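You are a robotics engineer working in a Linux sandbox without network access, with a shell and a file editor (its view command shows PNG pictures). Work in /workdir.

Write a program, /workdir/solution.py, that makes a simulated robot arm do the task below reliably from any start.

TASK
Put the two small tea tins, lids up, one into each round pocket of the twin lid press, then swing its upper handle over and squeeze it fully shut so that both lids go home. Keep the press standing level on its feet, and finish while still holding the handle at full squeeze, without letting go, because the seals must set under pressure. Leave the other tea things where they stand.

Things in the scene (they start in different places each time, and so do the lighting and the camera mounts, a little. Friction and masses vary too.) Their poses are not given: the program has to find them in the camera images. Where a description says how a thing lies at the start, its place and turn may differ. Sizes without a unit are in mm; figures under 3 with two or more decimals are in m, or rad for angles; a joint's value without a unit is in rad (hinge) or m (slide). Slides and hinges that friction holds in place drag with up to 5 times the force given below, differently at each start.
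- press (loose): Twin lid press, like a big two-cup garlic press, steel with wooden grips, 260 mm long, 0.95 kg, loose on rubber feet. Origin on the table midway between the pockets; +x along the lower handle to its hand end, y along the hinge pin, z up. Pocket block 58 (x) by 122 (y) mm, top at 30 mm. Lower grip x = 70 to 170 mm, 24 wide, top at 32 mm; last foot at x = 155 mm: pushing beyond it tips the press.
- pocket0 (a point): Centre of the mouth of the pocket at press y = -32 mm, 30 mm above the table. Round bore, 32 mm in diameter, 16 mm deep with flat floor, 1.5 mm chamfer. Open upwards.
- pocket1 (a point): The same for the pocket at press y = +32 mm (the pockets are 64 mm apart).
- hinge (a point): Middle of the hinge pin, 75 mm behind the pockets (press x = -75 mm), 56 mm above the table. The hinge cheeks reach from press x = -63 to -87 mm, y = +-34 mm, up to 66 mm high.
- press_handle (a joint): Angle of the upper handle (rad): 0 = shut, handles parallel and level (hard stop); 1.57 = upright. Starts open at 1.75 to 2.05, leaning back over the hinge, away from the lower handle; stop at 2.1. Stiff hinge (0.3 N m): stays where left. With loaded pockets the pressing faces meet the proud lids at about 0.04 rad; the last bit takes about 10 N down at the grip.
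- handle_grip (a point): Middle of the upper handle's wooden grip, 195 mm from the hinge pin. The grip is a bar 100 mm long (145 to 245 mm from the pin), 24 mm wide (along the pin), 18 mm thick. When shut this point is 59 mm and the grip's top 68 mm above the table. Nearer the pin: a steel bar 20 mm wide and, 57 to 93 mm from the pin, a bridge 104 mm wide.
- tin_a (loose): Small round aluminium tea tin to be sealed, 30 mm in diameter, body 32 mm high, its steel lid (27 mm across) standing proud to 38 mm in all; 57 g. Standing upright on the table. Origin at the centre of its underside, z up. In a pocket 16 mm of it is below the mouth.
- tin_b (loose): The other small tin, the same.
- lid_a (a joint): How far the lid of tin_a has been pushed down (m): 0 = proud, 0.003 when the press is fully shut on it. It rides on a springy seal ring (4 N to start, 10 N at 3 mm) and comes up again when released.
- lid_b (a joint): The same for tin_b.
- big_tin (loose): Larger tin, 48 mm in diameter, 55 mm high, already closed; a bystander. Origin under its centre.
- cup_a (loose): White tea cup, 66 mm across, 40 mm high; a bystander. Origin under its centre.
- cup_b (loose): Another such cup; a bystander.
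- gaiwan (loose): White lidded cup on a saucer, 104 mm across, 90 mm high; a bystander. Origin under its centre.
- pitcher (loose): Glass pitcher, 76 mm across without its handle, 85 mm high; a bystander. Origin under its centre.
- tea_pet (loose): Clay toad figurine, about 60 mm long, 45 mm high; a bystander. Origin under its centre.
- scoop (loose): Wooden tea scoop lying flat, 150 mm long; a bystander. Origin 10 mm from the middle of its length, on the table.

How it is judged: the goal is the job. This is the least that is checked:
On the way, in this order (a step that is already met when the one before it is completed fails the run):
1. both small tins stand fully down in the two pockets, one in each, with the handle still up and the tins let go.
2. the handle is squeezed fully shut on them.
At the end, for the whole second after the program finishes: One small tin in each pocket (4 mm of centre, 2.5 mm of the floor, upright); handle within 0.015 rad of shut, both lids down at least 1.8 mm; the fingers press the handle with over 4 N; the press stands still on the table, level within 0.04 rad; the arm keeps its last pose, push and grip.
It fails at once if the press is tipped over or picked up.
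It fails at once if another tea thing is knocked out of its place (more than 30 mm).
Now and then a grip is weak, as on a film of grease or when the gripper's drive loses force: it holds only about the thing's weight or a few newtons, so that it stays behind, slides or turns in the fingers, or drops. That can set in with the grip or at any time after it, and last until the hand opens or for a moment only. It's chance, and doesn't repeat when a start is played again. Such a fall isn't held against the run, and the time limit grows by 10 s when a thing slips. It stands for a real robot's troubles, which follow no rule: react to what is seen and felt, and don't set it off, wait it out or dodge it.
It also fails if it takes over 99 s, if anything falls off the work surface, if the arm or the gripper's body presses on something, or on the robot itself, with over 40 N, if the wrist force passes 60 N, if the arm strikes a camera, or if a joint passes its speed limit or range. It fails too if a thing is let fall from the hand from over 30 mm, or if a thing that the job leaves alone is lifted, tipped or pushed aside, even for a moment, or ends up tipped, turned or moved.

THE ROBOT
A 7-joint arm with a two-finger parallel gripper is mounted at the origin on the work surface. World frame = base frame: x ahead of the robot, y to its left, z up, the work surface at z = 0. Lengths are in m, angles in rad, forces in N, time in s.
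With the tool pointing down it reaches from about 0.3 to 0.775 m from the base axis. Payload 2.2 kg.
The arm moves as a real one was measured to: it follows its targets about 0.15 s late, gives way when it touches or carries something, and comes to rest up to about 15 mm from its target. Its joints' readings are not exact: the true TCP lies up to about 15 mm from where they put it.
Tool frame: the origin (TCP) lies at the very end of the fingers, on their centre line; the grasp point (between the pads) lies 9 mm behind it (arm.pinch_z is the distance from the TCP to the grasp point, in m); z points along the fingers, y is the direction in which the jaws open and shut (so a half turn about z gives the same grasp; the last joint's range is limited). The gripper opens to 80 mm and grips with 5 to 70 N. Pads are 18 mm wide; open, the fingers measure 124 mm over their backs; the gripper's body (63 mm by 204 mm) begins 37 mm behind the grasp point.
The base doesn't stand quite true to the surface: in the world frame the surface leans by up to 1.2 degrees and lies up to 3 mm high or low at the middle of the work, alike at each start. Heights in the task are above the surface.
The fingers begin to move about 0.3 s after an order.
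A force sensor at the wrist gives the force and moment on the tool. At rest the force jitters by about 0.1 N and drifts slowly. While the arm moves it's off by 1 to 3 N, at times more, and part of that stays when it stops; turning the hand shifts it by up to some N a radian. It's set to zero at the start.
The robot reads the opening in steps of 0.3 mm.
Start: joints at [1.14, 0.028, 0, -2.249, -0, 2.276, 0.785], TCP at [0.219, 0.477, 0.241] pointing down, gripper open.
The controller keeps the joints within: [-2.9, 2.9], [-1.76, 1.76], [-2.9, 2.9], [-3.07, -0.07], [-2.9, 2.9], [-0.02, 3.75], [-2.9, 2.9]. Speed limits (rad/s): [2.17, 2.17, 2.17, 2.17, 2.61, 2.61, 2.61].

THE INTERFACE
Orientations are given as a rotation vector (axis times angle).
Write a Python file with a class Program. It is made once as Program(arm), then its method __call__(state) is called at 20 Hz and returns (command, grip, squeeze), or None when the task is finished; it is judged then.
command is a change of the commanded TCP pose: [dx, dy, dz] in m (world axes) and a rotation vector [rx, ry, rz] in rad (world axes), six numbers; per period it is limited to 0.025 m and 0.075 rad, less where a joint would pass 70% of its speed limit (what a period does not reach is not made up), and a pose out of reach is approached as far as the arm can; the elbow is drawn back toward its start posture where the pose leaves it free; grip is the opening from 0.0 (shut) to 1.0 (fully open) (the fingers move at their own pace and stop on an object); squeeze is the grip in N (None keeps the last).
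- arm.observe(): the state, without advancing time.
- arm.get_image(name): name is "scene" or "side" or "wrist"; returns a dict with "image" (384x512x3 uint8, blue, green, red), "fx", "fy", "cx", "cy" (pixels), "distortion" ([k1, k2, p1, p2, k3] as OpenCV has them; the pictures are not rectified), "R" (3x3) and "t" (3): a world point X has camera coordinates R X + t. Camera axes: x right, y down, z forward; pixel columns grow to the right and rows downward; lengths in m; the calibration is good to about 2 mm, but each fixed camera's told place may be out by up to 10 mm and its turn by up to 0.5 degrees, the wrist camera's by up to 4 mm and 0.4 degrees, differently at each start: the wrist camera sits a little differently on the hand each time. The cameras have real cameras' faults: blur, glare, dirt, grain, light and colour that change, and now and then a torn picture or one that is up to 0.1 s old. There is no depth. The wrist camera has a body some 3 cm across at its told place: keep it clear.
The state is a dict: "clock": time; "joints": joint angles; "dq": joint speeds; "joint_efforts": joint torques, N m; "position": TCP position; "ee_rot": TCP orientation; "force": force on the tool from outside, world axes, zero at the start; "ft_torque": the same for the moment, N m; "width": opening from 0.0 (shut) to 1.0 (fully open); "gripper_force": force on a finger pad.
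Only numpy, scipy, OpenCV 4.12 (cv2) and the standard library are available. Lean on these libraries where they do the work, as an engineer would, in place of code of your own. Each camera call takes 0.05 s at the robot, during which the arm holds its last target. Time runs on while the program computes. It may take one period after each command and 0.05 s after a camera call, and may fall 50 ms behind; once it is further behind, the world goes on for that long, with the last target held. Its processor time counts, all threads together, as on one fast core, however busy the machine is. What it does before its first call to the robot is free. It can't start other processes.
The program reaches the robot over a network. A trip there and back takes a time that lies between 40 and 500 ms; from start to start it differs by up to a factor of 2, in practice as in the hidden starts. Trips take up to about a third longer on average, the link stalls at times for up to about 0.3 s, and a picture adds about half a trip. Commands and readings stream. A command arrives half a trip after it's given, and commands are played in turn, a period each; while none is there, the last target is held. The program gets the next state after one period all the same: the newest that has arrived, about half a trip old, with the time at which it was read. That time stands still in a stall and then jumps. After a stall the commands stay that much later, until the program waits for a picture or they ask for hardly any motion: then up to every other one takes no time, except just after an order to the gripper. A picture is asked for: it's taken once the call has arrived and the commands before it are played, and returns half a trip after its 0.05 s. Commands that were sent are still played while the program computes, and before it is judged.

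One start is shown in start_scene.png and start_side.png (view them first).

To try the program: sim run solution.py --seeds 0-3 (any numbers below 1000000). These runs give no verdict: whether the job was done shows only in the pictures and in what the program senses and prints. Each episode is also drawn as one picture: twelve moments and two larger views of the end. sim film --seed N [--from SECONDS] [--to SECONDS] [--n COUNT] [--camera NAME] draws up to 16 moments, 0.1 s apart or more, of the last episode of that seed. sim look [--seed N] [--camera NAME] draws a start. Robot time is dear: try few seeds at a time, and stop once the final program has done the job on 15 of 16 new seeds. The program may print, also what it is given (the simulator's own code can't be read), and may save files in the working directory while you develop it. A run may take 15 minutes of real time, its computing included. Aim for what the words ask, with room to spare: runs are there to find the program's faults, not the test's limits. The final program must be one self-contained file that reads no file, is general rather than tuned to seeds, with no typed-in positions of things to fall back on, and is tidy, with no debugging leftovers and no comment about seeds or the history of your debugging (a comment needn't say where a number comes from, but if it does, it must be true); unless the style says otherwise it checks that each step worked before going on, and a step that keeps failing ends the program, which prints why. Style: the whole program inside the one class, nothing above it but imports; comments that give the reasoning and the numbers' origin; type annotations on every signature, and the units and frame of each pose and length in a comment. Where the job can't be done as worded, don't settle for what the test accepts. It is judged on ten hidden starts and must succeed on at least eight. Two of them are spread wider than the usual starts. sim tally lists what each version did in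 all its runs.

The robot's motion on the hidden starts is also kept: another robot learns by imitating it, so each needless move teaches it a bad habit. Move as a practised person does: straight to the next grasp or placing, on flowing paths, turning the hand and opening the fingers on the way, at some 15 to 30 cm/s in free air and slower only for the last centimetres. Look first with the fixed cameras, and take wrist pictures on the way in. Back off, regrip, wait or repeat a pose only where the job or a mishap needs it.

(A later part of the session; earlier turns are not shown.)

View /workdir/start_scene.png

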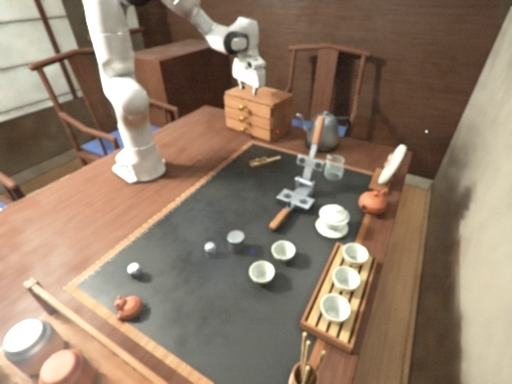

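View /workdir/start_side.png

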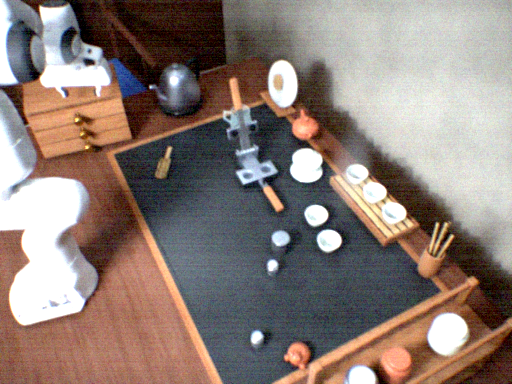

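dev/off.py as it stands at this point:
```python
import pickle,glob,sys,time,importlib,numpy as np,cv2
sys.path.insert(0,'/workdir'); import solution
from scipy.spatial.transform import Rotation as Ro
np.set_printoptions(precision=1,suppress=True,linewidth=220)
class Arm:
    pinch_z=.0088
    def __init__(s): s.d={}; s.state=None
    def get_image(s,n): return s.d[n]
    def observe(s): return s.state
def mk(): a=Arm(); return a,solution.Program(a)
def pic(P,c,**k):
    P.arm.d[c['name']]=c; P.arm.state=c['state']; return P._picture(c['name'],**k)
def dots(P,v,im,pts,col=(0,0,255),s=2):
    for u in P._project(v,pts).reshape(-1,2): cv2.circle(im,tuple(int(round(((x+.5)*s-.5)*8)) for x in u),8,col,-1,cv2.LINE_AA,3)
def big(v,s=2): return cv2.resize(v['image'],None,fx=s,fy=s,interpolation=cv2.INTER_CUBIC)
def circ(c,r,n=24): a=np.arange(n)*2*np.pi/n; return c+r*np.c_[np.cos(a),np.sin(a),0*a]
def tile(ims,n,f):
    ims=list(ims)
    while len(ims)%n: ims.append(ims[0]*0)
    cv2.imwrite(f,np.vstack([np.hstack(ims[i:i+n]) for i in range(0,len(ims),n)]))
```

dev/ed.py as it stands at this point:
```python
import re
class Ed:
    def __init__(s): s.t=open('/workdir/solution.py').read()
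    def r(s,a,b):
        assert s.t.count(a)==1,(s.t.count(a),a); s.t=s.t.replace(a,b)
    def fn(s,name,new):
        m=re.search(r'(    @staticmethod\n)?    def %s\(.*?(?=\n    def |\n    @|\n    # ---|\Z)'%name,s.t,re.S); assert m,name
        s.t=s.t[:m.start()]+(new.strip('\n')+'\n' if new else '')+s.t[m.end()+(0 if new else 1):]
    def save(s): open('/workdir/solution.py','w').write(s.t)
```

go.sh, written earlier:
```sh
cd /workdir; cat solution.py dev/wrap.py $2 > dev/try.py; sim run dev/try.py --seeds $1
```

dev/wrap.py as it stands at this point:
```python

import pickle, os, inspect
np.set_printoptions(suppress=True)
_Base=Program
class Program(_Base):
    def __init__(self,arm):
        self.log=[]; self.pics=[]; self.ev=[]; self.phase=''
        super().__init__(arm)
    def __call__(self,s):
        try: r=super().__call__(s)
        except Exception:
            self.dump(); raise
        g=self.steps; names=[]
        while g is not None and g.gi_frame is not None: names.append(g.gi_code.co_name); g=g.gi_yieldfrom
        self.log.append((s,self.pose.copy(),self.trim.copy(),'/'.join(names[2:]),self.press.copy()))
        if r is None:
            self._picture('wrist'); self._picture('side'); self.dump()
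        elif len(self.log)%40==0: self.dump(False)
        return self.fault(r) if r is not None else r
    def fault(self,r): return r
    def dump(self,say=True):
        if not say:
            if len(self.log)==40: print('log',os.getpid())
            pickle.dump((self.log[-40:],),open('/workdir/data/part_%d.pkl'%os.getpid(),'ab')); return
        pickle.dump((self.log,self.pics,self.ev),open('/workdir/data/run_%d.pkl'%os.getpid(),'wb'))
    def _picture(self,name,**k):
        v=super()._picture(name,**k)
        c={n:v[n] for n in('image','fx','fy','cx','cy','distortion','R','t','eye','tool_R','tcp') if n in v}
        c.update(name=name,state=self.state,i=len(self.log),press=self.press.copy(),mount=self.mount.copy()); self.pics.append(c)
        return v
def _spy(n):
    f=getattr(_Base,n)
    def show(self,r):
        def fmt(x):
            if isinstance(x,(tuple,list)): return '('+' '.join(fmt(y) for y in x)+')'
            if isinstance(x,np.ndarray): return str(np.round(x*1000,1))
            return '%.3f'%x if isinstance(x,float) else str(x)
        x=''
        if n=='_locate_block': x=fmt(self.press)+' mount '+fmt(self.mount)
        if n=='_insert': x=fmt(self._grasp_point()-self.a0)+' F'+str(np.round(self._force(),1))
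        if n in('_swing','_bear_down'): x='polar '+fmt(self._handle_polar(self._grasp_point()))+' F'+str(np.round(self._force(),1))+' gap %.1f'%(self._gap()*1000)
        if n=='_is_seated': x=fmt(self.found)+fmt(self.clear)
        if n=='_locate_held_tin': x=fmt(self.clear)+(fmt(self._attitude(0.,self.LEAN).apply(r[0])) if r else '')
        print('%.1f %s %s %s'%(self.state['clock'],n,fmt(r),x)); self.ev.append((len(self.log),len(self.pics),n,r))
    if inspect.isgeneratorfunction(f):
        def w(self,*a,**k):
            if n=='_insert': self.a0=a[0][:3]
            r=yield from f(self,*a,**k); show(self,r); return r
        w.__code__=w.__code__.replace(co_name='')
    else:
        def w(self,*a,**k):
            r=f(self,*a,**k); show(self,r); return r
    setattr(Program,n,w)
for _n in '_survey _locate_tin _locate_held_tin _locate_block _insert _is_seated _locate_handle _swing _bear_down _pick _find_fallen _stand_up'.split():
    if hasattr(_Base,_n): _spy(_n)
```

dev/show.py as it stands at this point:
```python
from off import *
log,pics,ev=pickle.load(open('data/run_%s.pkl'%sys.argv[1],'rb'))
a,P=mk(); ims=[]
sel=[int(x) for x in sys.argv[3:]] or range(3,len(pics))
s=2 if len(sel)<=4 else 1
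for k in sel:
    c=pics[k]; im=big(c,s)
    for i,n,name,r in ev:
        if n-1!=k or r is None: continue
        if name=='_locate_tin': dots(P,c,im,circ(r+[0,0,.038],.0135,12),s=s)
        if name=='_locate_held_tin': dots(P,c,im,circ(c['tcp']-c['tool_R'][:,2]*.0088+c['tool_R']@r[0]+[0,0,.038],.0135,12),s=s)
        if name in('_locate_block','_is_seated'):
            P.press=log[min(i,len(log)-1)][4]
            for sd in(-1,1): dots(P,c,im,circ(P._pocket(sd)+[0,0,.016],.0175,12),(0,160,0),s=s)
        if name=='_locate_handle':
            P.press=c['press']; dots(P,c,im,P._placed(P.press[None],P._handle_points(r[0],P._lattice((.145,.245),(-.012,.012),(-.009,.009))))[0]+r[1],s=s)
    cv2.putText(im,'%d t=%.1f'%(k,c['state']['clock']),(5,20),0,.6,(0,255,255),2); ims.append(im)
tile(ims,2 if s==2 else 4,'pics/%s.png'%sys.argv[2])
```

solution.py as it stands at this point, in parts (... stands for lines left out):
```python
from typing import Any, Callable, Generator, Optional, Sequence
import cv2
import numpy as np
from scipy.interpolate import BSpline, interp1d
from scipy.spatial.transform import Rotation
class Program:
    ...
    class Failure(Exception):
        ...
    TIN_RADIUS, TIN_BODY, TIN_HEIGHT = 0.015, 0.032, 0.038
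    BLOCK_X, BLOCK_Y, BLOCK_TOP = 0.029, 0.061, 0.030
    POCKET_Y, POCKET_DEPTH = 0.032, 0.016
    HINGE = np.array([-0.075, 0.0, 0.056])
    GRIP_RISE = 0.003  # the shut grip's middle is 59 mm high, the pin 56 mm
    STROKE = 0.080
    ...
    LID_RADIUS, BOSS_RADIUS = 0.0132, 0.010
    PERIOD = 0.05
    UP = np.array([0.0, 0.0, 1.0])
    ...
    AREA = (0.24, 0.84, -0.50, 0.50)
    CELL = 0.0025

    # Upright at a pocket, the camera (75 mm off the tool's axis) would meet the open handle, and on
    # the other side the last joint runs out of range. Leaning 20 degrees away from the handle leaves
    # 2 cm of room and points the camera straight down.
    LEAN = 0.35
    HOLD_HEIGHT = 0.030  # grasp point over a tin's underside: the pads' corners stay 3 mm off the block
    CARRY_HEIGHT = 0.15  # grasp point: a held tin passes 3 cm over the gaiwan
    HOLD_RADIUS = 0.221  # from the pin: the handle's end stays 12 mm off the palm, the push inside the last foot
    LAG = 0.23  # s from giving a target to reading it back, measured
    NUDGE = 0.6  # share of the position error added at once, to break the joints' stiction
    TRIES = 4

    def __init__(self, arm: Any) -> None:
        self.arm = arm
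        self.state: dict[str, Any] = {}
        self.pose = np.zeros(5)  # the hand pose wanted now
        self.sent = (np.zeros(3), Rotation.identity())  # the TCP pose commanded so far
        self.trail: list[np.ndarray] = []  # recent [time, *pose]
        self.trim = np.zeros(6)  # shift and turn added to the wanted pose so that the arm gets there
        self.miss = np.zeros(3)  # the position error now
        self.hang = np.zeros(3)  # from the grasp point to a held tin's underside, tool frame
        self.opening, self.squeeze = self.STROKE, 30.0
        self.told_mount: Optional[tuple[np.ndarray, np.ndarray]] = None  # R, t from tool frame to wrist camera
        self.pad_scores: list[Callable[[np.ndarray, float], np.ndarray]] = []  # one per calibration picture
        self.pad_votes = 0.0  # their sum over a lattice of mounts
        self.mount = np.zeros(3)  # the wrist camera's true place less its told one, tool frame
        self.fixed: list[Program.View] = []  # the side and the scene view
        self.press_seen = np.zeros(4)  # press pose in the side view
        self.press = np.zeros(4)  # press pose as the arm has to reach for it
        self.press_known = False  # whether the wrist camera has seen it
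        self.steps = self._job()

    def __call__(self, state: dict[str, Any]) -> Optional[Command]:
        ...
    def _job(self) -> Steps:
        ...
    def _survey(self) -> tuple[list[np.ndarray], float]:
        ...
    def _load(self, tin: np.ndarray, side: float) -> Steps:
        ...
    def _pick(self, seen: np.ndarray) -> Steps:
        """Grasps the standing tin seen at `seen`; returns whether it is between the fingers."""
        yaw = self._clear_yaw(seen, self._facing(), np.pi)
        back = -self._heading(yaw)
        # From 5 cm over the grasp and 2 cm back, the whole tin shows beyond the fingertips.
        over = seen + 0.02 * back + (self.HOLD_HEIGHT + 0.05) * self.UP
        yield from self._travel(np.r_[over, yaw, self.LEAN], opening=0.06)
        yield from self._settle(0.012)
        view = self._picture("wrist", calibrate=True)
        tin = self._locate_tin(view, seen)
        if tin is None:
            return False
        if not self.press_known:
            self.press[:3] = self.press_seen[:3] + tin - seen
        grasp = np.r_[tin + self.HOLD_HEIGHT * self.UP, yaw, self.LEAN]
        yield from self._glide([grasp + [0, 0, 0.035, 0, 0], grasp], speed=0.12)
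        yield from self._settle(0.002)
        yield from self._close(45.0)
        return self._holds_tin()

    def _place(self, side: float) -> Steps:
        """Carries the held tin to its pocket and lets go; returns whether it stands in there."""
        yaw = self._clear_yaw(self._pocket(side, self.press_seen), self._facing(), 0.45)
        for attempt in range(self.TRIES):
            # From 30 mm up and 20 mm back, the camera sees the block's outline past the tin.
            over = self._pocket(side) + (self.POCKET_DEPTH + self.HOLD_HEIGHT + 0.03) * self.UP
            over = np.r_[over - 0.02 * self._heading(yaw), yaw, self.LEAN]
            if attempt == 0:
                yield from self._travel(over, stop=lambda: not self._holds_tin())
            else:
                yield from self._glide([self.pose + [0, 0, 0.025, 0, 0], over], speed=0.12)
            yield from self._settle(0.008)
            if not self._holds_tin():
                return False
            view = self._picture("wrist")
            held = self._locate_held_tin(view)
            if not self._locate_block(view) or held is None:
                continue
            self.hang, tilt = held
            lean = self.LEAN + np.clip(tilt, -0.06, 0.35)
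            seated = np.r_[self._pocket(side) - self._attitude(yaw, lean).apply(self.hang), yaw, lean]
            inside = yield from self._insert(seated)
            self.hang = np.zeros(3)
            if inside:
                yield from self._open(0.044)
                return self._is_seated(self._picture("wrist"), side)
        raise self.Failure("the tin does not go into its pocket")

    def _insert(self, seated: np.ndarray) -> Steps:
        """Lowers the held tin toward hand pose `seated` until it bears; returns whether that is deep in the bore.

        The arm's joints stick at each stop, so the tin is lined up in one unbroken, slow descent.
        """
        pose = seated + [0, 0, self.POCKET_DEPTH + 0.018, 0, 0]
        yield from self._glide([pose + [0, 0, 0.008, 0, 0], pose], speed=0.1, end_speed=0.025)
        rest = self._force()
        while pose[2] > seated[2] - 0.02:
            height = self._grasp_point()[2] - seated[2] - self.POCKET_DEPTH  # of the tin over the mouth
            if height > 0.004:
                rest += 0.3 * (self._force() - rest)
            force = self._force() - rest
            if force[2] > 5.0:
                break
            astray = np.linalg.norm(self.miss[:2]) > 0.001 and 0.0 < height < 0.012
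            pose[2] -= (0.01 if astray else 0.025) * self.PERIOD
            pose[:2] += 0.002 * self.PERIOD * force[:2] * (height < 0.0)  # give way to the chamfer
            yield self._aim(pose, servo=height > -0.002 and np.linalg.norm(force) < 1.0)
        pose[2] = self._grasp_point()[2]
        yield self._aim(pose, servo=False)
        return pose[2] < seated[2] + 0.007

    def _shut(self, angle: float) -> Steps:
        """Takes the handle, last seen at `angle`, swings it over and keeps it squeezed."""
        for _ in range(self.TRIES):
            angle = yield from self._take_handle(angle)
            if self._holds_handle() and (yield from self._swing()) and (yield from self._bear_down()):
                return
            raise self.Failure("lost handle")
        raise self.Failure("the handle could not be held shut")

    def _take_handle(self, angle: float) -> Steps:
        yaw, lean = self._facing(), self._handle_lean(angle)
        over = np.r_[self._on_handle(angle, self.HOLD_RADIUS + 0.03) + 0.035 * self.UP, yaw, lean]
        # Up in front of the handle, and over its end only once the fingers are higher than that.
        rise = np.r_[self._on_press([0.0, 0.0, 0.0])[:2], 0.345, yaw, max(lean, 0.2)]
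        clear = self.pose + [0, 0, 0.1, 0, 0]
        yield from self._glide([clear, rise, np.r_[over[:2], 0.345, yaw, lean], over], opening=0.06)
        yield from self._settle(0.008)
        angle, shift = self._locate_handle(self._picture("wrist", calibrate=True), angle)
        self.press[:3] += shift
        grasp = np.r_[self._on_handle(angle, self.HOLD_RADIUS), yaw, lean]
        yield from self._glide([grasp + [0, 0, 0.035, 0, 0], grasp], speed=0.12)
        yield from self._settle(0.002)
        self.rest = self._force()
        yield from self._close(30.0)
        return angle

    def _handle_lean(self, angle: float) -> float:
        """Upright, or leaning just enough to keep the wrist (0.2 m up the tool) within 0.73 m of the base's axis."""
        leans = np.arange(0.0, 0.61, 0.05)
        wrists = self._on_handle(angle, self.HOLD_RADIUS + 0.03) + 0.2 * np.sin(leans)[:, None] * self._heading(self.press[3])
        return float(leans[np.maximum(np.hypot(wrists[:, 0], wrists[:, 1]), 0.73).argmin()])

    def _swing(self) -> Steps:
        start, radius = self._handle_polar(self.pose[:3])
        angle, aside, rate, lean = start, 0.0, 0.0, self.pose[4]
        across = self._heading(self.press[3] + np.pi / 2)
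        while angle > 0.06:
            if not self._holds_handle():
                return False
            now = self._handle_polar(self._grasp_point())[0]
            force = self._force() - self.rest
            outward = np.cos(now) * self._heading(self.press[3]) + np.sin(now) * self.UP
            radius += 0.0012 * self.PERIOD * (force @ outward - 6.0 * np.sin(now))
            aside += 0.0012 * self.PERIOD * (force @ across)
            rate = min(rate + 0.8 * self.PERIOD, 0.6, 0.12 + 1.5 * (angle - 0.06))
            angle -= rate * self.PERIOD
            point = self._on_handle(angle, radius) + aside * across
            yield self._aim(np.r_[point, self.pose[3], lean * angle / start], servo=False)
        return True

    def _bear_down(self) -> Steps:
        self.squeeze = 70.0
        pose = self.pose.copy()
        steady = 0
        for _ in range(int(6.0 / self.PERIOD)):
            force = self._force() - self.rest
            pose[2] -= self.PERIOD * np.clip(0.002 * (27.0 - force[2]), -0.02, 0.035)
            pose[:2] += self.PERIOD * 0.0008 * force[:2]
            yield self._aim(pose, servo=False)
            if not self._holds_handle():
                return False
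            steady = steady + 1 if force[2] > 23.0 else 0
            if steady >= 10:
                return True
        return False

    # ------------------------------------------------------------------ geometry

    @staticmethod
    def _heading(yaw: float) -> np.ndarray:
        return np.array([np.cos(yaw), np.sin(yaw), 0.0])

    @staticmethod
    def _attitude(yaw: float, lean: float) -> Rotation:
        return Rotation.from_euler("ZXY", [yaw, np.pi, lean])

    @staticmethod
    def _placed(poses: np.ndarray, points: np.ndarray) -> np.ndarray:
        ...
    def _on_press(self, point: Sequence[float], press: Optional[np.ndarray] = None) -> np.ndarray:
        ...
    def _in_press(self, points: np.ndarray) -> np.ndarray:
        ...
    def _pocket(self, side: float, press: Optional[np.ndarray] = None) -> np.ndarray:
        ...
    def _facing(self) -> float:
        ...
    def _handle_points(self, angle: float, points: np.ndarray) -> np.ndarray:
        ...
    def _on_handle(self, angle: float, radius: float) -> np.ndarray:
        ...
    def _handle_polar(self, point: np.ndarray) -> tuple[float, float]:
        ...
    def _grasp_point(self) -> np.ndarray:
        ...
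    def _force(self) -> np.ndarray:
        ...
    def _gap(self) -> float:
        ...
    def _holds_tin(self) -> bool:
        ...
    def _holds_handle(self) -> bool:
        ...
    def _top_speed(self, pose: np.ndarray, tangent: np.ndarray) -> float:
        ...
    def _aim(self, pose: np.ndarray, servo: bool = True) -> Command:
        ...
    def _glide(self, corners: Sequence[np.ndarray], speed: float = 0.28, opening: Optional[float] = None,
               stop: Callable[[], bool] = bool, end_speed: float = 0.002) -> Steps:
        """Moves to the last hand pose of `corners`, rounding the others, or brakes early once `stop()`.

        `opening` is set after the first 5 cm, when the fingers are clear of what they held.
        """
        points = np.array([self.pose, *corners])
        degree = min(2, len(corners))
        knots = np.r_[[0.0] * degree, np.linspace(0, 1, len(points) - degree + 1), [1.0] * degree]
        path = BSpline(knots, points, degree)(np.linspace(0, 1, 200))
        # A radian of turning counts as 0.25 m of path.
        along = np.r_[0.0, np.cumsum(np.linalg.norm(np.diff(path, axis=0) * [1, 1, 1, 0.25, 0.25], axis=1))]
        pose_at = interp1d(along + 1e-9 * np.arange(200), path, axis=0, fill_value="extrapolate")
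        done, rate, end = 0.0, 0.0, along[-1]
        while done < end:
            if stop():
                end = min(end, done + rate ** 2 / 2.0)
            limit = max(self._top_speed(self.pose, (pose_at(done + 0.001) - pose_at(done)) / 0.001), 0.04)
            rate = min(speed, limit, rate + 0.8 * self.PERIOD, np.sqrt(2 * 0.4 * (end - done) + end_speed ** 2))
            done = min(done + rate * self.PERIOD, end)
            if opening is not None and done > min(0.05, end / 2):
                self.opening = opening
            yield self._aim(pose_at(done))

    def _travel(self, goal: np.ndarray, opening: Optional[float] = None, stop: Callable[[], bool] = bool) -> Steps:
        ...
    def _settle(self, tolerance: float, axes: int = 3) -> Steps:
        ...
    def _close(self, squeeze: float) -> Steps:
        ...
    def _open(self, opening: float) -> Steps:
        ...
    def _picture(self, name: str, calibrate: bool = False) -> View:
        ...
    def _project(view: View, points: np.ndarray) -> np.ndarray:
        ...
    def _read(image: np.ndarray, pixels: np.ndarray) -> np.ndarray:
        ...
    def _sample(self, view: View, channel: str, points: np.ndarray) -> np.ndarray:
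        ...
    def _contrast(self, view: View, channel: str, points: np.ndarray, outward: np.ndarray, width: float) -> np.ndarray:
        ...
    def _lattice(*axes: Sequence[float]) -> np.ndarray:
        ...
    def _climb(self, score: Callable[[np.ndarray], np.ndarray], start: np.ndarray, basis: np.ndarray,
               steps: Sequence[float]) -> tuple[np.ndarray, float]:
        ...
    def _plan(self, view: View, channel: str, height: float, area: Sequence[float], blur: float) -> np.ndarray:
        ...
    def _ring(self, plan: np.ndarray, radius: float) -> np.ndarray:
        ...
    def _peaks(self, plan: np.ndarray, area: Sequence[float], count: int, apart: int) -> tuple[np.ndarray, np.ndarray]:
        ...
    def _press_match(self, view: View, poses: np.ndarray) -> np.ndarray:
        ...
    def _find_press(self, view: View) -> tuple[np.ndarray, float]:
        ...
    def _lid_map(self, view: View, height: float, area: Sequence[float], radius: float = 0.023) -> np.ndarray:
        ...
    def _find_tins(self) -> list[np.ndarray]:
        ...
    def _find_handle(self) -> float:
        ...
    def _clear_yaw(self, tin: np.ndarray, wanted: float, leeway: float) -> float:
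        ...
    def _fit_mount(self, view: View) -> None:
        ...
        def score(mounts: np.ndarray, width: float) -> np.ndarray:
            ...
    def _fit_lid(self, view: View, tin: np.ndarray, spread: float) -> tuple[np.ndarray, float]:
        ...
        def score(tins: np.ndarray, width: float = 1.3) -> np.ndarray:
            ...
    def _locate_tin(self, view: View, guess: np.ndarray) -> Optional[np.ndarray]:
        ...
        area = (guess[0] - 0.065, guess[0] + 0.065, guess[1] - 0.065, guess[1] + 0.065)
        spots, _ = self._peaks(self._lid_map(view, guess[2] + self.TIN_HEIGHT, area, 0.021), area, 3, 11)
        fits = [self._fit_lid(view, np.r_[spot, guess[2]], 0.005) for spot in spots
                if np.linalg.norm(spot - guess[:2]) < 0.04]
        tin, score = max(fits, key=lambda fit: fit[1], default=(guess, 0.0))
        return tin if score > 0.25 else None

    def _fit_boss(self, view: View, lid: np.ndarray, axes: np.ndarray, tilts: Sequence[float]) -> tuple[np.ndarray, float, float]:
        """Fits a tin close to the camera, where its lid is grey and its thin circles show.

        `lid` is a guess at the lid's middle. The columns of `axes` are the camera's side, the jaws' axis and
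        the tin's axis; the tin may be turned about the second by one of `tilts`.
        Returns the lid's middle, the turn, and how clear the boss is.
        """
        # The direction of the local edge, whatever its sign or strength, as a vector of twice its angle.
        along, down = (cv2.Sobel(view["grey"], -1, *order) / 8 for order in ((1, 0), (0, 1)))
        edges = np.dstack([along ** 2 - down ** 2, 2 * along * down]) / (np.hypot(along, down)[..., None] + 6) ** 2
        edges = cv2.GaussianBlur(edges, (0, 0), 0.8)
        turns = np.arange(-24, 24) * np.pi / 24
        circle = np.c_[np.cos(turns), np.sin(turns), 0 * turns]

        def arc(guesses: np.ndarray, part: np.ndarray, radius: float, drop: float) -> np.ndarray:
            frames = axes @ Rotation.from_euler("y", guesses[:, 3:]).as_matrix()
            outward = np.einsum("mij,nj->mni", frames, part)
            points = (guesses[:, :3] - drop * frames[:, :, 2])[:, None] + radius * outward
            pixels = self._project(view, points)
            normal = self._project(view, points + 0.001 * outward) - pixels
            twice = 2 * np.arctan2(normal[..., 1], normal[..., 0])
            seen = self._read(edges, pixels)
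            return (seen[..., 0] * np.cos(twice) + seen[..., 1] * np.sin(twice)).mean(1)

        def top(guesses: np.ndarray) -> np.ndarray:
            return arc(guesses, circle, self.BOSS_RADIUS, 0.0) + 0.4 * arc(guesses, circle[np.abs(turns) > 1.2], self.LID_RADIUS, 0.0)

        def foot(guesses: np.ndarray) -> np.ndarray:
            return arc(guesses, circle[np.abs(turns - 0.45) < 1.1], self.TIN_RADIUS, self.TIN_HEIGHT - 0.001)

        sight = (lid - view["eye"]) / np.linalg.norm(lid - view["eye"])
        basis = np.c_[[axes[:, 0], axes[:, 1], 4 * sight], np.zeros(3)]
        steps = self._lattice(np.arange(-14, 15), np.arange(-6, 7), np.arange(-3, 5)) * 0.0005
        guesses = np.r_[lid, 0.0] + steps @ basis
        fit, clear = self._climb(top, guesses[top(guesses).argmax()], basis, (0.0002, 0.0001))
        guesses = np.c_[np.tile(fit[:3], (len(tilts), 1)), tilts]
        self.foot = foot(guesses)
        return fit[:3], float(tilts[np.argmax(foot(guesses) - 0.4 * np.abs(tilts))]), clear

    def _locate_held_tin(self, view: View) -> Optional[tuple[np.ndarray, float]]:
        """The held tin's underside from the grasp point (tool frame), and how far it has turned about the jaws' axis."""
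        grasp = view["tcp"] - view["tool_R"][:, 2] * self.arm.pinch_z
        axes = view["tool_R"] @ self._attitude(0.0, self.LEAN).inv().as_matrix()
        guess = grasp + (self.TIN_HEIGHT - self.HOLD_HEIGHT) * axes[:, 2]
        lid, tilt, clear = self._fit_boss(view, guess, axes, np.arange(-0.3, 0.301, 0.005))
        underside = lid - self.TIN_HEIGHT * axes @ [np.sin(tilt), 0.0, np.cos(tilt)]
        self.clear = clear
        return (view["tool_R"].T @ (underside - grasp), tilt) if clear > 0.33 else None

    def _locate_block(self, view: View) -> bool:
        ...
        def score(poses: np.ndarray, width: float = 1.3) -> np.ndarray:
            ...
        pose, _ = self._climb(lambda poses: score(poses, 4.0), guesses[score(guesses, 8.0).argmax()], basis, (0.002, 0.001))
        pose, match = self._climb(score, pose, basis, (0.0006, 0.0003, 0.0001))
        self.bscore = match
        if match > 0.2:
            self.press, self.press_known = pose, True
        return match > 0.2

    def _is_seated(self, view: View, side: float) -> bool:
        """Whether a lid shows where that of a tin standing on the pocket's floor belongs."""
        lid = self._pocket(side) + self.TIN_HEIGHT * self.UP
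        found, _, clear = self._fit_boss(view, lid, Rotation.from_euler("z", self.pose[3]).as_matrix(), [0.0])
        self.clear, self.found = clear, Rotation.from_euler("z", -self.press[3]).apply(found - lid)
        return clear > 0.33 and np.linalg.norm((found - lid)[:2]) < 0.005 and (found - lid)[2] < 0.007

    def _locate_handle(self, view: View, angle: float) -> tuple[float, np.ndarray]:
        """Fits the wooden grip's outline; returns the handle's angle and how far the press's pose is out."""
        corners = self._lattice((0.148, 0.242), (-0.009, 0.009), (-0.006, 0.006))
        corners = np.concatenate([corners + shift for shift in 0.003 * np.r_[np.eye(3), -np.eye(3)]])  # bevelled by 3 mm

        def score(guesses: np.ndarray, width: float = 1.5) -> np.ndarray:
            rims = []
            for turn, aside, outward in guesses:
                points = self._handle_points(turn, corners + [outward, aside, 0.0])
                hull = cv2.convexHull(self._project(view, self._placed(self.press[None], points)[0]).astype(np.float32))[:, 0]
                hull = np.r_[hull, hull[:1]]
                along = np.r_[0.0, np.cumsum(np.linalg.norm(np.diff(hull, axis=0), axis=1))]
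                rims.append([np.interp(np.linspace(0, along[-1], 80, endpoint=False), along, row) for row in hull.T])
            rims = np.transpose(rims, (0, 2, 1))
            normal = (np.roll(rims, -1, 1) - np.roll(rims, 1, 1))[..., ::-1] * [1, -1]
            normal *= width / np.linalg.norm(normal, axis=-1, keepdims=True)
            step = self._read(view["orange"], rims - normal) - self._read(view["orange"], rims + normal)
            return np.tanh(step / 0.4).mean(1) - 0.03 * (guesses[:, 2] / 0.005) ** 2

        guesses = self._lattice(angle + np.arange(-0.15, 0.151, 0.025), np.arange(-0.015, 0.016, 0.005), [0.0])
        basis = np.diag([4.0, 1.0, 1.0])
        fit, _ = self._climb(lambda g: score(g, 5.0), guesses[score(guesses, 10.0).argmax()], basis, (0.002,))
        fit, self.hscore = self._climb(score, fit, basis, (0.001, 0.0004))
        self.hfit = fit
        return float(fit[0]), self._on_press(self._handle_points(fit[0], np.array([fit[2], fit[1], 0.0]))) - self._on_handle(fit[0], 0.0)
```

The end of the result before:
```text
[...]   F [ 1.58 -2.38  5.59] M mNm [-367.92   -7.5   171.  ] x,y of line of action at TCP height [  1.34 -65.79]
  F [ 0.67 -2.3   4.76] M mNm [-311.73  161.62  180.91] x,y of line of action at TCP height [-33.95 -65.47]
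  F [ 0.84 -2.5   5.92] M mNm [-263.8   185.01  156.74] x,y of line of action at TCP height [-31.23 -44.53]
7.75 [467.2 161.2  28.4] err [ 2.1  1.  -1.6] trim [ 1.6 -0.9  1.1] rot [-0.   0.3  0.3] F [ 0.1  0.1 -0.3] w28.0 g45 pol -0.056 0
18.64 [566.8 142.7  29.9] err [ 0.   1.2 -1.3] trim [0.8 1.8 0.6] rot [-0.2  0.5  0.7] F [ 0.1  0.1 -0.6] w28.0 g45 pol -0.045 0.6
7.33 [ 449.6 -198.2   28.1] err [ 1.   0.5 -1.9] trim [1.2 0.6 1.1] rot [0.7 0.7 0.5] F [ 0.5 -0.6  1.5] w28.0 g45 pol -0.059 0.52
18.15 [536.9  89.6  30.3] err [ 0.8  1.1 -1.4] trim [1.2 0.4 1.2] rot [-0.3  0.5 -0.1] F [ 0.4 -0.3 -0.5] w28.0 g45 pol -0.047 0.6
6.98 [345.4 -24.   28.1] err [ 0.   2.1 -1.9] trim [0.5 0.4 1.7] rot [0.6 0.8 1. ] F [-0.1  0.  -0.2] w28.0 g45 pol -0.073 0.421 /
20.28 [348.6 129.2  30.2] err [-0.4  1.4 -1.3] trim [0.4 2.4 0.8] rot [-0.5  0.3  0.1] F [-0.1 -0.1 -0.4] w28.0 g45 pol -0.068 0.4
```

```bash
cd /workdir; cat > dev/bias.py <<'E'
from off import *
a,P=mk()
for r in sys.argv[1:]:
    log,pics,ev=pickle.load(open('data/run_%s.pkl'%r,'rb')); k=0
    for i,n,name,x in ev:
        if name=='_is_seated':
            side=(-1,1)[min(k,1)]; k+=1
            c=pics[n-1]; c['grey']=cv2.GaussianBlur(c['image'].astype('f'),(0,0),.7).mean(2); P.press=c['press'].copy(); P.pose=log[i-1][1]
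            ax=Ro.from_euler('z',P.pose[3]).as_matrix(); Rp=Ro.from_euler('z',-P.press[3])
            g=c['tcp']-c['tool_R'][:,2]*.0088
            lid,_,cl=P._fit_boss(c,g+[0,0,.01],ax,[0.]); d=Rp.apply(lid-P._pocket(side)-[0,0,.038])
            L=P._lattice
            o=np.r_[np.c_[L([-.029],np.r_[np.linspace(.028,.058,12),-np.linspace(.028,.04,5)]*side,[.03]),np.tile([-1,0,0],(17,1))],np.c_[L(np.linspace(-.027,-.012,12),[side*.061],[.03]),np.tile([0,side,0],(12,1))]]
            G=P.press+np.c_[Rp.inv().apply(L(np.arange(-.005,.005,.0002),np.arange(-.005,.005,.0002),[d[2]])),np.zeros(2500)]
            s=np.tanh(P._contrast(c,'grey',P._placed(G,o[:,:3]),Rp.inv().apply(o[:,3:]),1.3)/70).mean(1); b=Rp.apply(G[s.argmax(),:3]-P.press[:3])
            print(r,side,'%.2f'%cl,'lid',d*1000,'block',b*1000,'%.2f'%s.max(),'lid-block',(d-b)*1000)
E
python3 dev/bias.py 12571 12574 8190 8189 8191
```

```text
12571 -1 0.74 lid [-0.8 -1.  -4. ] block [-0.8 -0.  -4. ] 0.74 lid-block [-0. -1.  0.]
12571 1 0.51 lid [-1.3 -1.1 -2.6] block [-0.4  0.2 -2.6] 0.89 lid-block [-0.9 -1.3  0. ]
12574 -1 0.35 lid [-0.9  0.7 -4.6] block [-0.4  0.2 -4.6] 0.79 lid-block [-0.5  0.5  0. ]
12574 1 0.24 lid [-10.3   0.5   5.8] block [-1.4 -1.6  5.8] 0.94 lid-block [-8.9  2.1 -0. ]
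8190 -1 0.28 lid [-14.1  -5.2  19.1] block [-3.   1.4 19.1] 0.85 lid-block [-11.1  -6.6   0. ]
8190 1 0.66 lid [-2.  -1.1 -0.8] block [-1.2  0.2 -0.8] 0.83 lid-block [-0.8 -1.3  0. ]
8189 -1 0.25 lid [-2.6 -1.5 14.2] block [-1.8 -0.2 14.2] 0.69 lid-block [-0.8 -1.3  0. ]
8189 1 0.57 lid [-11.3  -2.   12.9] block [-3.2 -3.8 12.9] 0.84 lid-block [-8.1  1.8  0. ]
8191 -1 0.20 lid [-9.3 -4.9 17.7] block [-2.2  0.2 17.7] 0.84 lid-block [-7.1 -5.1  0. ]
8191 1 0.16 lid [-7.5  0.2 13.5] block [-2.4 -3.8 13.5] 0.92 lid-block [-5.1  4.   0. ]
```

```bash
cd /workdir; cat > dev/e3.py <<'E'
from ed import Ed
e=Ed()
e.r("NUDGE = 0.6","NUDGE = 0.4")
e.r("HOLD_HEIGHT = 0.030 ","HOLD_HEIGHT = 0.032 ")
e.r("From 30 mm up and 20 mm back","From 30 mm up and 12 mm back"); e.r("over - 0.02 * self._heading(yaw)","over - 0.012 * self._heading(yaw)")
e.r("lean = self.LEAN + np.clip(tilt, -0.06, 0.35)","lean = self.LEAN + np.clip(tilt - np.clip(tilt, -0.05, 0.05), -0.06, 0.35)  # the bore forgives 0.05 rad")
e.r("return pose[2] < seated[2] + 0.007","return pose[2] < seated[2] + 0.006")
e.r("speed=0.12)\n        yield from self._settle(0.002)\n        yield from self._close(45.0)","speed=0.12)\n        yield from self._settle(0.003)\n        yield from self._close(45.0)")
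e.fn('_shut','''
    def _shut(self, angle: float) -> Steps:
        """Takes the handle, last seen at `angle`, swings it over and keeps it squeezed."""
        # Up in front of the handle, and over its end only once the fingers are higher than that.
        over = self._over_handle(angle)
        rise = np.r_[self.press[:2], 0.345, over[3], max(over[4], 0.2)]
        corners = [self.pose + [0, 0, 0.1, 0, 0], rise, np.r_[over[:2], 0.345, over[3:]], over]
        for _ in range(self.TRIES):
            yield from self._glide(corners, opening=0.06)
            if (yield from self._take_handle(angle)) and (yield from self._swing()) and (yield from self._bear_down()):
                return
            print("The grip on the handle was lost; taking it again.")
            angle = yield from self._let_go_handle()
            corners = [self.pose + [0, 0, 0.04, 0, 0], self._over_handle(angle)]
        raise self.Failure("the handle could not be held shut")

    def _let_go_handle(self) -> Steps:
        """Takes off the push and opens the hand; returns about where the handle was left."""
        left = self._grasp_point()
        yield from self._glide([np.r_[left, self.pose[3:]]], servo=False)
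        yield from self._open(0.06)
        seen, match = self._find_press(self._picture("side"))
        if match > 1.4 and 0.004 < np.linalg.norm(seen - self.press_seen) < 0.2:  # the press was dragged along
            self.press, self.press_seen = self.press + seen - self.press_seen, seen
        return max(self._handle_polar(left)[0] + 0.1, 0.04)  # a pad's width behind the fingers
''')
e.fn('_take_handle','''
    def _take_handle(self, angle: float) -> Steps:
        """From the pose over the handle, looks and grips it; returns whether it is between the fingers."""
        yield from self._settle(0.008)
        found = self._locate_handle(self._picture("wrist", calibrate=True), angle)
        if found is None:
            raise self.Failure("the wrist camera does not show the handle")
        angle, point = found
        grasp = np.r_[point, self.pose[3:]]
        axis = self._attitude(*grasp[3:]).apply(self.UP)
        yield from self._glide([grasp - np.r_[0.035 * axis, 0, 0], grasp], speed=0.12)
        yield from self._settle(0.003)
        self.rest = self._force()
        yield from self._close(60.0)
        return self._holds_handle()
''')
e.fn('_handle_lean','''
    def _over_handle(self, angle: float) -> np.ndarray:
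        """The hand pose that looks at the handle's end from 6 cm, leaning back as the handle does.

        It leans back less, or forward, to keep the wrist (0.2 m up the tool) within 0.72 m of the base's axis.
        """
        point = self._on_handle(angle, self.HOLD_RADIUS)
        leans = np.arange(min(self.UPRIGHT - angle, 0.0), 0.5, 0.02)
        wrists = point + 0.26 * np.sin(leans)[:, None] * self._heading(self.press[3])
        lean = leans[np.maximum(np.hypot(wrists[:, 0], wrists[:, 1]), 0.72).argmin()]
        return np.r_[point - 0.062 * self._attitude(self._facing(), lean).apply(self.UP), self._facing(), lean]
''')
e.r("    TRIES = 4\n","    UPRIGHT = 1.5  # handle angle below which the push on it also holds the press down\n    TRIES = 4\n")
e.fn('_swing','''
    def _swing(self) -> Steps:
        """Swings the gripped handle down to the lids; returns whether the grip held.

        The hinge may need 1.5 N m, enough to lift the 1 kg press by its hinge end and drag it. So the hand
        pushes 8 N along the handle to hold the press down, and until the handle is upright it turns a little
        faster than the handle, so that the pads' friction (about 0.5 N m) helps. From there on the handle
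        pivots between the pads. Along the handle and along the pin the hand gives way to the force it feels.
        """
        start, held_at = self._handle_polar(self._grasp_point())
        point, yaw, lean = self.pose[:3], self.pose[3], self.pose[4]
        angle, radius = self._handle_polar(point)
        forward, across = self._heading(self.press[3]), self._heading(self.press[3] + np.pi / 2)
        aside, rate, preload = (point - self.press[:3]) @ across, 0.0, 0.006  # the arm yields about 1 mm per N
        crest = min(self.UPRIGHT, angle)
        leans = ([0.2, crest - 0.2, crest - 0.01, angle], [0.0, *[lean + 1.1 * (angle - crest)] * 2, lean])
        for _ in range(int(10.0 / self.PERIOD)):
            now, reach = self._handle_polar(self._grasp_point())
            force = self._force() - self.rest
            if not self._holds_handle() or reach < held_at - 0.009 or np.linalg.norm(force) > 28.0:
                return False
            if angle < 0.03:
                return True
            push = force @ (np.cos(now) * forward + np.sin(now) * self.UP)
            radius += 0.0015 * self.PERIOD * (push - 8.0 * min(1.0, 1.2 * np.sin(now))) - min(preload, 0.0015)
            preload = max(preload - 0.0015, 0.0)
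            aside += 0.0015 * self.PERIOD * (force @ across)
            top = 0.7 if now < self.UPRIGHT else np.clip(0.1 * push, 0.1, 0.5)
            rate = min(rate + 0.9 * self.PERIOD, top, 0.12 + 2.0 * angle)
            angle -= rate * self.PERIOD
            point = self._on_handle(angle, radius) + aside * across
            yield self._aim(np.r_[point, yaw, np.interp(angle, *leans) if start > 0.5 else lean], servo=False)
        return False
''')
e.fn('_bear_down','''
    def _bear_down(self) -> Steps:
        """Pushes the handle onto its stop; returns whether it is held there.

        The lids need 10 N and the hinge up to 7 N, the pads' friction 3 N; the push is 27 N.
        """
        self.squeeze = 70.0
        pose, steady = self.pose.copy(), 0
        for _ in range(int(6.0 / self.PERIOD)):
            force = self._force() - self.rest
            angle = self._handle_polar(self._grasp_point())[0]
            if not self._holds_handle() or angle < -0.075:  # the fingers are sliding down past the handle
                return False
            steady = steady + 1 if force[2] > 23.0 else 0
            if steady >= 8:
                if angle > 0.035:
                    raise self.Failure("something under the handle keeps it from shutting")
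                return True
            pose[2] -= self.PERIOD * np.clip(0.0022 * (27.0 - force[2]), -0.02, 0.035)
            pose[:2] += self.PERIOD * 0.001 * force[:2]
            yield self._aim(pose, servo=False)
        return False
''')
e.r("end_speed: float = 0.002) -> Steps","end_speed: float = 0.002, servo: bool = True) -> Steps"); e.r("self._aim(pose_at(done))","self._aim(pose_at(done), servo)")
e.r("        self.hang = np.zeros(3)  # from","        self.rest = np.zeros(3)  # the force reading just before the handle is gripped\n        self.hang = np.zeros(3)  # from")
e.r("-> tuple[float, np.ndarray]:\n        \"\"\"Fits the wooden grip's outline; returns the handle's angle and how far the press's pose is out.","-> Optional[tuple[float, np.ndarray]]:\n        \"\"\"Fits the wooden grip's outline; returns the handle's angle and the point to grip it at.")
e.r("        return float(fit[0]), self._on_press(self._handle_points(fit[0], np.array([fit[2], fit[1], 0.0]))) - self._on_handle(fit[0], 0.0)",
"""        point = self._on_press(self._handle_points(fit[0], np.array([self.HOLD_RADIUS + fit[2], fit[1], 0.0])))
        return (float(fit[0]), point) if self.hscore > 0.1 else None""")
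e.r("np.arange(-0.15, 0.151, 0.025)","np.arange(-0.2, 0.201, 0.025)")
e.r("tilts: Sequence[float]) ->","span: int, tilts: Sequence[float]) ->")
e.r("self._lattice(np.arange(-14, 15), np.arange(-6, 7), np.arange(-3, 5))","self._lattice(np.arange(-span, span + 1), np.arange(-6, 7), np.arange(-3, 5))")
e.r("guess, axes, np.arange","guess, axes, 14, np.arange")
e.fn('_is_seated','''
    def _is_seated(self, view: View, side: float) -> bool:
        """Whether a lid shows where that of a tin standing on the pocket's floor belongs."""
        lid = self._pocket(side) + self.TIN_HEIGHT * self.UP
        found, _, clear = self._fit_boss(view, lid, Rotation.from_euler("z", self.pose[3]).as_matrix(), 6, [0.0])
        self.clear, self.found = clear, Rotation.from_euler("z", -self.press[3]).apply(found - lid)
        return clear > 0.15 and np.linalg.norm((found - lid)[:2]) < 0.004 and abs((found - lid)[2]) < 0.008
''')
e.save()
E
(cd dev; python3 e3.py); cat > dev/t3.py <<'E'
from off import *
a,P=mk()
for r in sys.argv[1:]:
    log,pics,ev=pickle.load(open('data/run_%s.pkl'%r,'rb')); k=0
    for i,n,name,x in ev:
        if name=='_is_seated':
            side=(-1,1)[min(k,1)]; k+=1
            c=pics[n-1]; c['grey']=cv2.GaussianBlur(c['image'].astype('f'),(0,0),.7).mean(2); P.press=c['press'].copy(); P.pose=log[i-1][1]
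            print(r,side,P._is_seated(c,side),'%.2f'%P.clear,P.found*1000)
E
python3 dev/t3.py 12571 12574 8190 8189 8191; sed -i "s/\[0\]+r\[1\],s=s/[0]+r[1]-P._on_handle(r[0],.221),s=s/" dev/show.py; sed -i "s/        if n=='_is_seated'/        if n=='_locate_handle': x=fmt(self.hfit)+fmt(self.hscore)\n&/" dev/wrap.py; bash dev/go.sh 4,6,1,3
```

```text
12571 -1 True 0.74 [-0.9 -1.  -4. ]
12571 1 True 0.51 [-1.3 -1.1 -2.6]
12574 -1 True 0.35 [-1.   0.6 -4.3]
12574 1 True 0.21 [ 0.8  0.3 -4.7]
8190 -1 True 0.21 [-0.1 -0.8  1.1]
8190 1 True 0.66 [-2.1 -1.1 -0.7]
8189 -1 True 0.24 [ 3.6  0.5 -2.6]
8189 1 False 0.54 [-10.8  -1.9  11.8]
8191 -1 False 0.21 [-3.5 -2.5  2.9]
8191 1 True 0.18 [ 1.4  1.6 -1.8]
seed 4: ran (35.84 s, 0.34 s of it while the program computed)
  peaks (forces smoothed over 0.04 s; joint_speed as a share of its limit): {'wrist_N': 29.5, 'joint_speed': 0.45}
  printed:
    0.4 _survey (([ 540.  -322.5    0. ] [ 492.5 -405.     0. ]) 1.960) 
    log 16824
    5.5 _locate_tin [ 546.  -323.6    3.9] 
    7.3 _pick True 
    10.1 _locate_held_tin ([-9.8  0.4 26.9] 0.045) 0.627[  0.1  -0.4 -28.7]
    10.1 _locate_block True [ 587.5  170.     4.3 4308.6] mount [-2.1 -0.4 -3.7]
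    12.9 _insert True [ 1.1  0.8 -5. ] F[-1.9 -0.   5.8]
    13.6 _is_seated True [-0.8  0.4 -3.6]0.644
    16.7 _locate_tin [ 496.7 -407.5    5.4] 
    18.5 _pick True 
    21.6 _locate_held_tin ([-11.1  -0.3  26.9] 0.040) 0.638[ -1.2   0.3 -29. ]
    21.6 _locate_block True [ 587.2  168.8    3.5 4305.6] mount [-1.9 -0.8 -4.5]
    23.8 _insert True [ 0.8  0.  -0. ] F[-2.7 -1.3  5.3]
    24.5 _is_seated True [-1.3  0.4 -0.4]0.593
    26.8 _locate_handle (1.923 [642.4 311.1 261.8]) [1923.    -5.6   -4.4]0.396
    32.2 _swing True polar (0.123 0.222) F[ 1.1 -7.6  6. ] gap 22.6
    34.2 _bear_down True polar (-0.072 0.224) F[-5.7 -2.  25.1] gap 22.3
    Both tins are in, and the handle is held at full squeeze.
seed 6: ran (34.23 s, 0.35 s of it while the program computed)
  peaks (forces smoothed over 0.04 s; joint_speed as a share of its limit): {'wrist_N': 26.14, 'joint_speed': 0.41}
  printed:
    0.4 _survey (([ 440.  -312.5    0. ] [ 575.  -382.5    0. ]) 2.100) 
    log 16825
    5.2 _locate_tin [ 436.3 -324.8    3.9] 
    6.9 _pick True 
    9.2 _locate_held_tin ([-10.6   1.   28.7] 0.015) 0.526[ -0.1  -1.  -30.6]
    9.2 _locate_block True [ 613.6  -25.2    6.5 4246.8] mount [-1.3 -1.3  2.3]
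    11.7 _insert True [ 1.  -0.2 -4.5] F[-1.3 -0.2  6.2]
    12.4 _is_seated True [-0.3  1.5 -4.3]0.313
    14.8 _locate_tin [ 569.3 -394.     8.7] 
    16.5 _pick True 
    19.0 _locate_held_tin ([-12.9   0.6  30.1] 0.030) 0.485[ -1.8  -0.6 -32.7]
    19.0 _locate_block True [ 613.2  -26.9    5.1 4240.8] mount [-1.3 -1.3  2.3]
    21.8 _insert True [ 0.1 -0.3 -1.4] F[-1.4 -0.2  6. ]
    22.5 _is_seated True [-1.2  0.7 -1.4]0.417
    25.0 _locate_handle (2.046 [689.  132.6 251.8]) [2046.   -5.   -5.]0.319
    30.7 _swing True polar (0.127 0.220) F[ 0.4 -7.6  7. ] gap 22.6
    32.6 _bear_down True polar (-0.070 0.222) F[-5.5 -0.2 24.8] gap 22.3
    Both tins are in, and the handle is held at full squeeze.
seed 1: ran (34.13 s, 0.48 s of it while the program computed)
  peaks (forces smoothed over 0.04 s; joint_speed as a share of its limit): {'wrist_N': 7.52, 'joint_speed': 0.28}
  printed:
    0.4 _survey (([ 590.  -232.5    0. ] [ 515. -365.    0.]) 1.860) 
    log 16828
    4.9 _locate_tin [ 595.6 -232.4    1.5] 
    6.7 _pick True 
    9.5 _locate_held_tin ([-10.5   0.5  26.4] 0.005) 0.629[ -0.8  -0.5 -28.4]
    9.5 _locate_block True [ 617.5  226.1    0.7 -827.5] mount [-0.9  2.3  1.1]
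    12.1 _insert True [ 0.2 -0.2 -0.7] F[-3.  -1.6  6.1]
    12.7 _is_seated True [-0.1  1.  -2.5]0.563
    15.8 _locate_tin [ 516.7 -370.2    3.3] 
    17.6 _pick True 
    20.9 _locate_held_tin ([-10.8   0.9  28.2] 0.030) 0.612[ -0.5  -0.9 -30.2]
    20.9 _locate_block True [ 618.2  226.5    3.5 -827.5] mount [-0.5  2.5  0.5]
    23.2 _insert False [1.1 0.5 7.6] F[ 0.2 -0.5  3.4]
    24.1 _locate_held_tin ([-11.    0.9  28.1] 0.035) 0.579[ -0.7  -0.9 -30.2]
    24.1 _locate_block True [ 618.2  226.8    4.1 -826. ] mount [-0.5  2.5  0.5]
    26.3 _insert False [-0.7 -0.1 11.9] F[0.9 0.6 3.3]
    27.2 _locate_held_tin ([-10.7   0.8  27.8] 0.035) 0.580[ -0.5  -0.8 -29.8]
    27.2 _locate_block True [ 618.3  226.6    3.9 -829. ] mount [-0.5  2.5  0.5]
    29.4 _insert False [-0.1 -0.5 12.2] F[1.1 1.7 0.8]
    30.3 _locate_held_tin ([-10.7   0.8  27.8] 0.035) 0.595[ -0.5  -0.8 -29.8]
    30.3 _locate_block True [ 618.4  226.7    4.1 -829. ] mount [-0.5  2.5  0.5]
    32.5 _insert False [-0.3 -0.8 12.4] F[-0.6  0.2  5.9]
    Stopped: the tin does not go into its pocket
seed 3: ran (35.73 s, 0.35 s of it while the program computed)
  peaks (forces smoothed over 0.04 s; joint_speed as a share of its limit): {'wrist_N': 29.97, 'joint_speed': 0.42}
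  printed:
    0.5 _survey (([ 572.5 -360.     0. ] [ 440. -410.    0.]) 1.870) 
    log 16832
    5.5 _locate_tin [ 569.  -363.4    4.5] 
    7.2 _pick True 
    10.3 _locate_held_tin ([-10.4   1.1  27.9] 0.045) 0.635[ -0.2  -1.1 -29.8]
    10.3 _locate_block True [  442.3   150.8    -0.1 -1488. ] mount [-2.1 -0.3  1.4]
    12.9 _insert True [ 1.8 -0.2 -3.4] F[0.1 0.1 0.9]
    13.6 _is_seated True [-1.1  2.5 -4. ]0.579
    16.8 _locate_tin [ 438.4 -414.2    4.8] 
    18.6 _pick True 
    21.6 _locate_held_tin ([-11.7   0.7  29.4] 0.035) 0.535[ -0.9  -0.7 -31.6]
    21.6 _locate_block True [  442.6   150.5    -0.3 -1494. ] mount [-2.2 -0.3  1.4]
    24.0 _insert True [ 1.4  0.3 -1.7] F[-0.8 -0.1  5.5]
    24.8 _is_seated True [-1.1  1.9 -1.8]0.489
    27.3 _locate_handle (1.772 [428.8 271.9 272.1]) [1771.6   -4.4    0.4]0.455
    32.5 _swing True polar (0.127 0.226) F[ 3.5 -6.5  5.3] gap 22.9
    34.0 _bear_down True polar (-0.055 0.228) F[-7.3 -2.9 27.9] gap 22.6
    Both tins are in, and the handle is held at full squeeze.
seed 1 drawn, picture: /workdir/pics/film_33_1.png
seed 3 drawn, picture: /workdir/pics/film_33_3.png
seed 4 drawn, picture: /workdir/pics/film_33_4.png
seed 6 drawn, picture: /workdir/pics/film_33_6.png
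4 run
```

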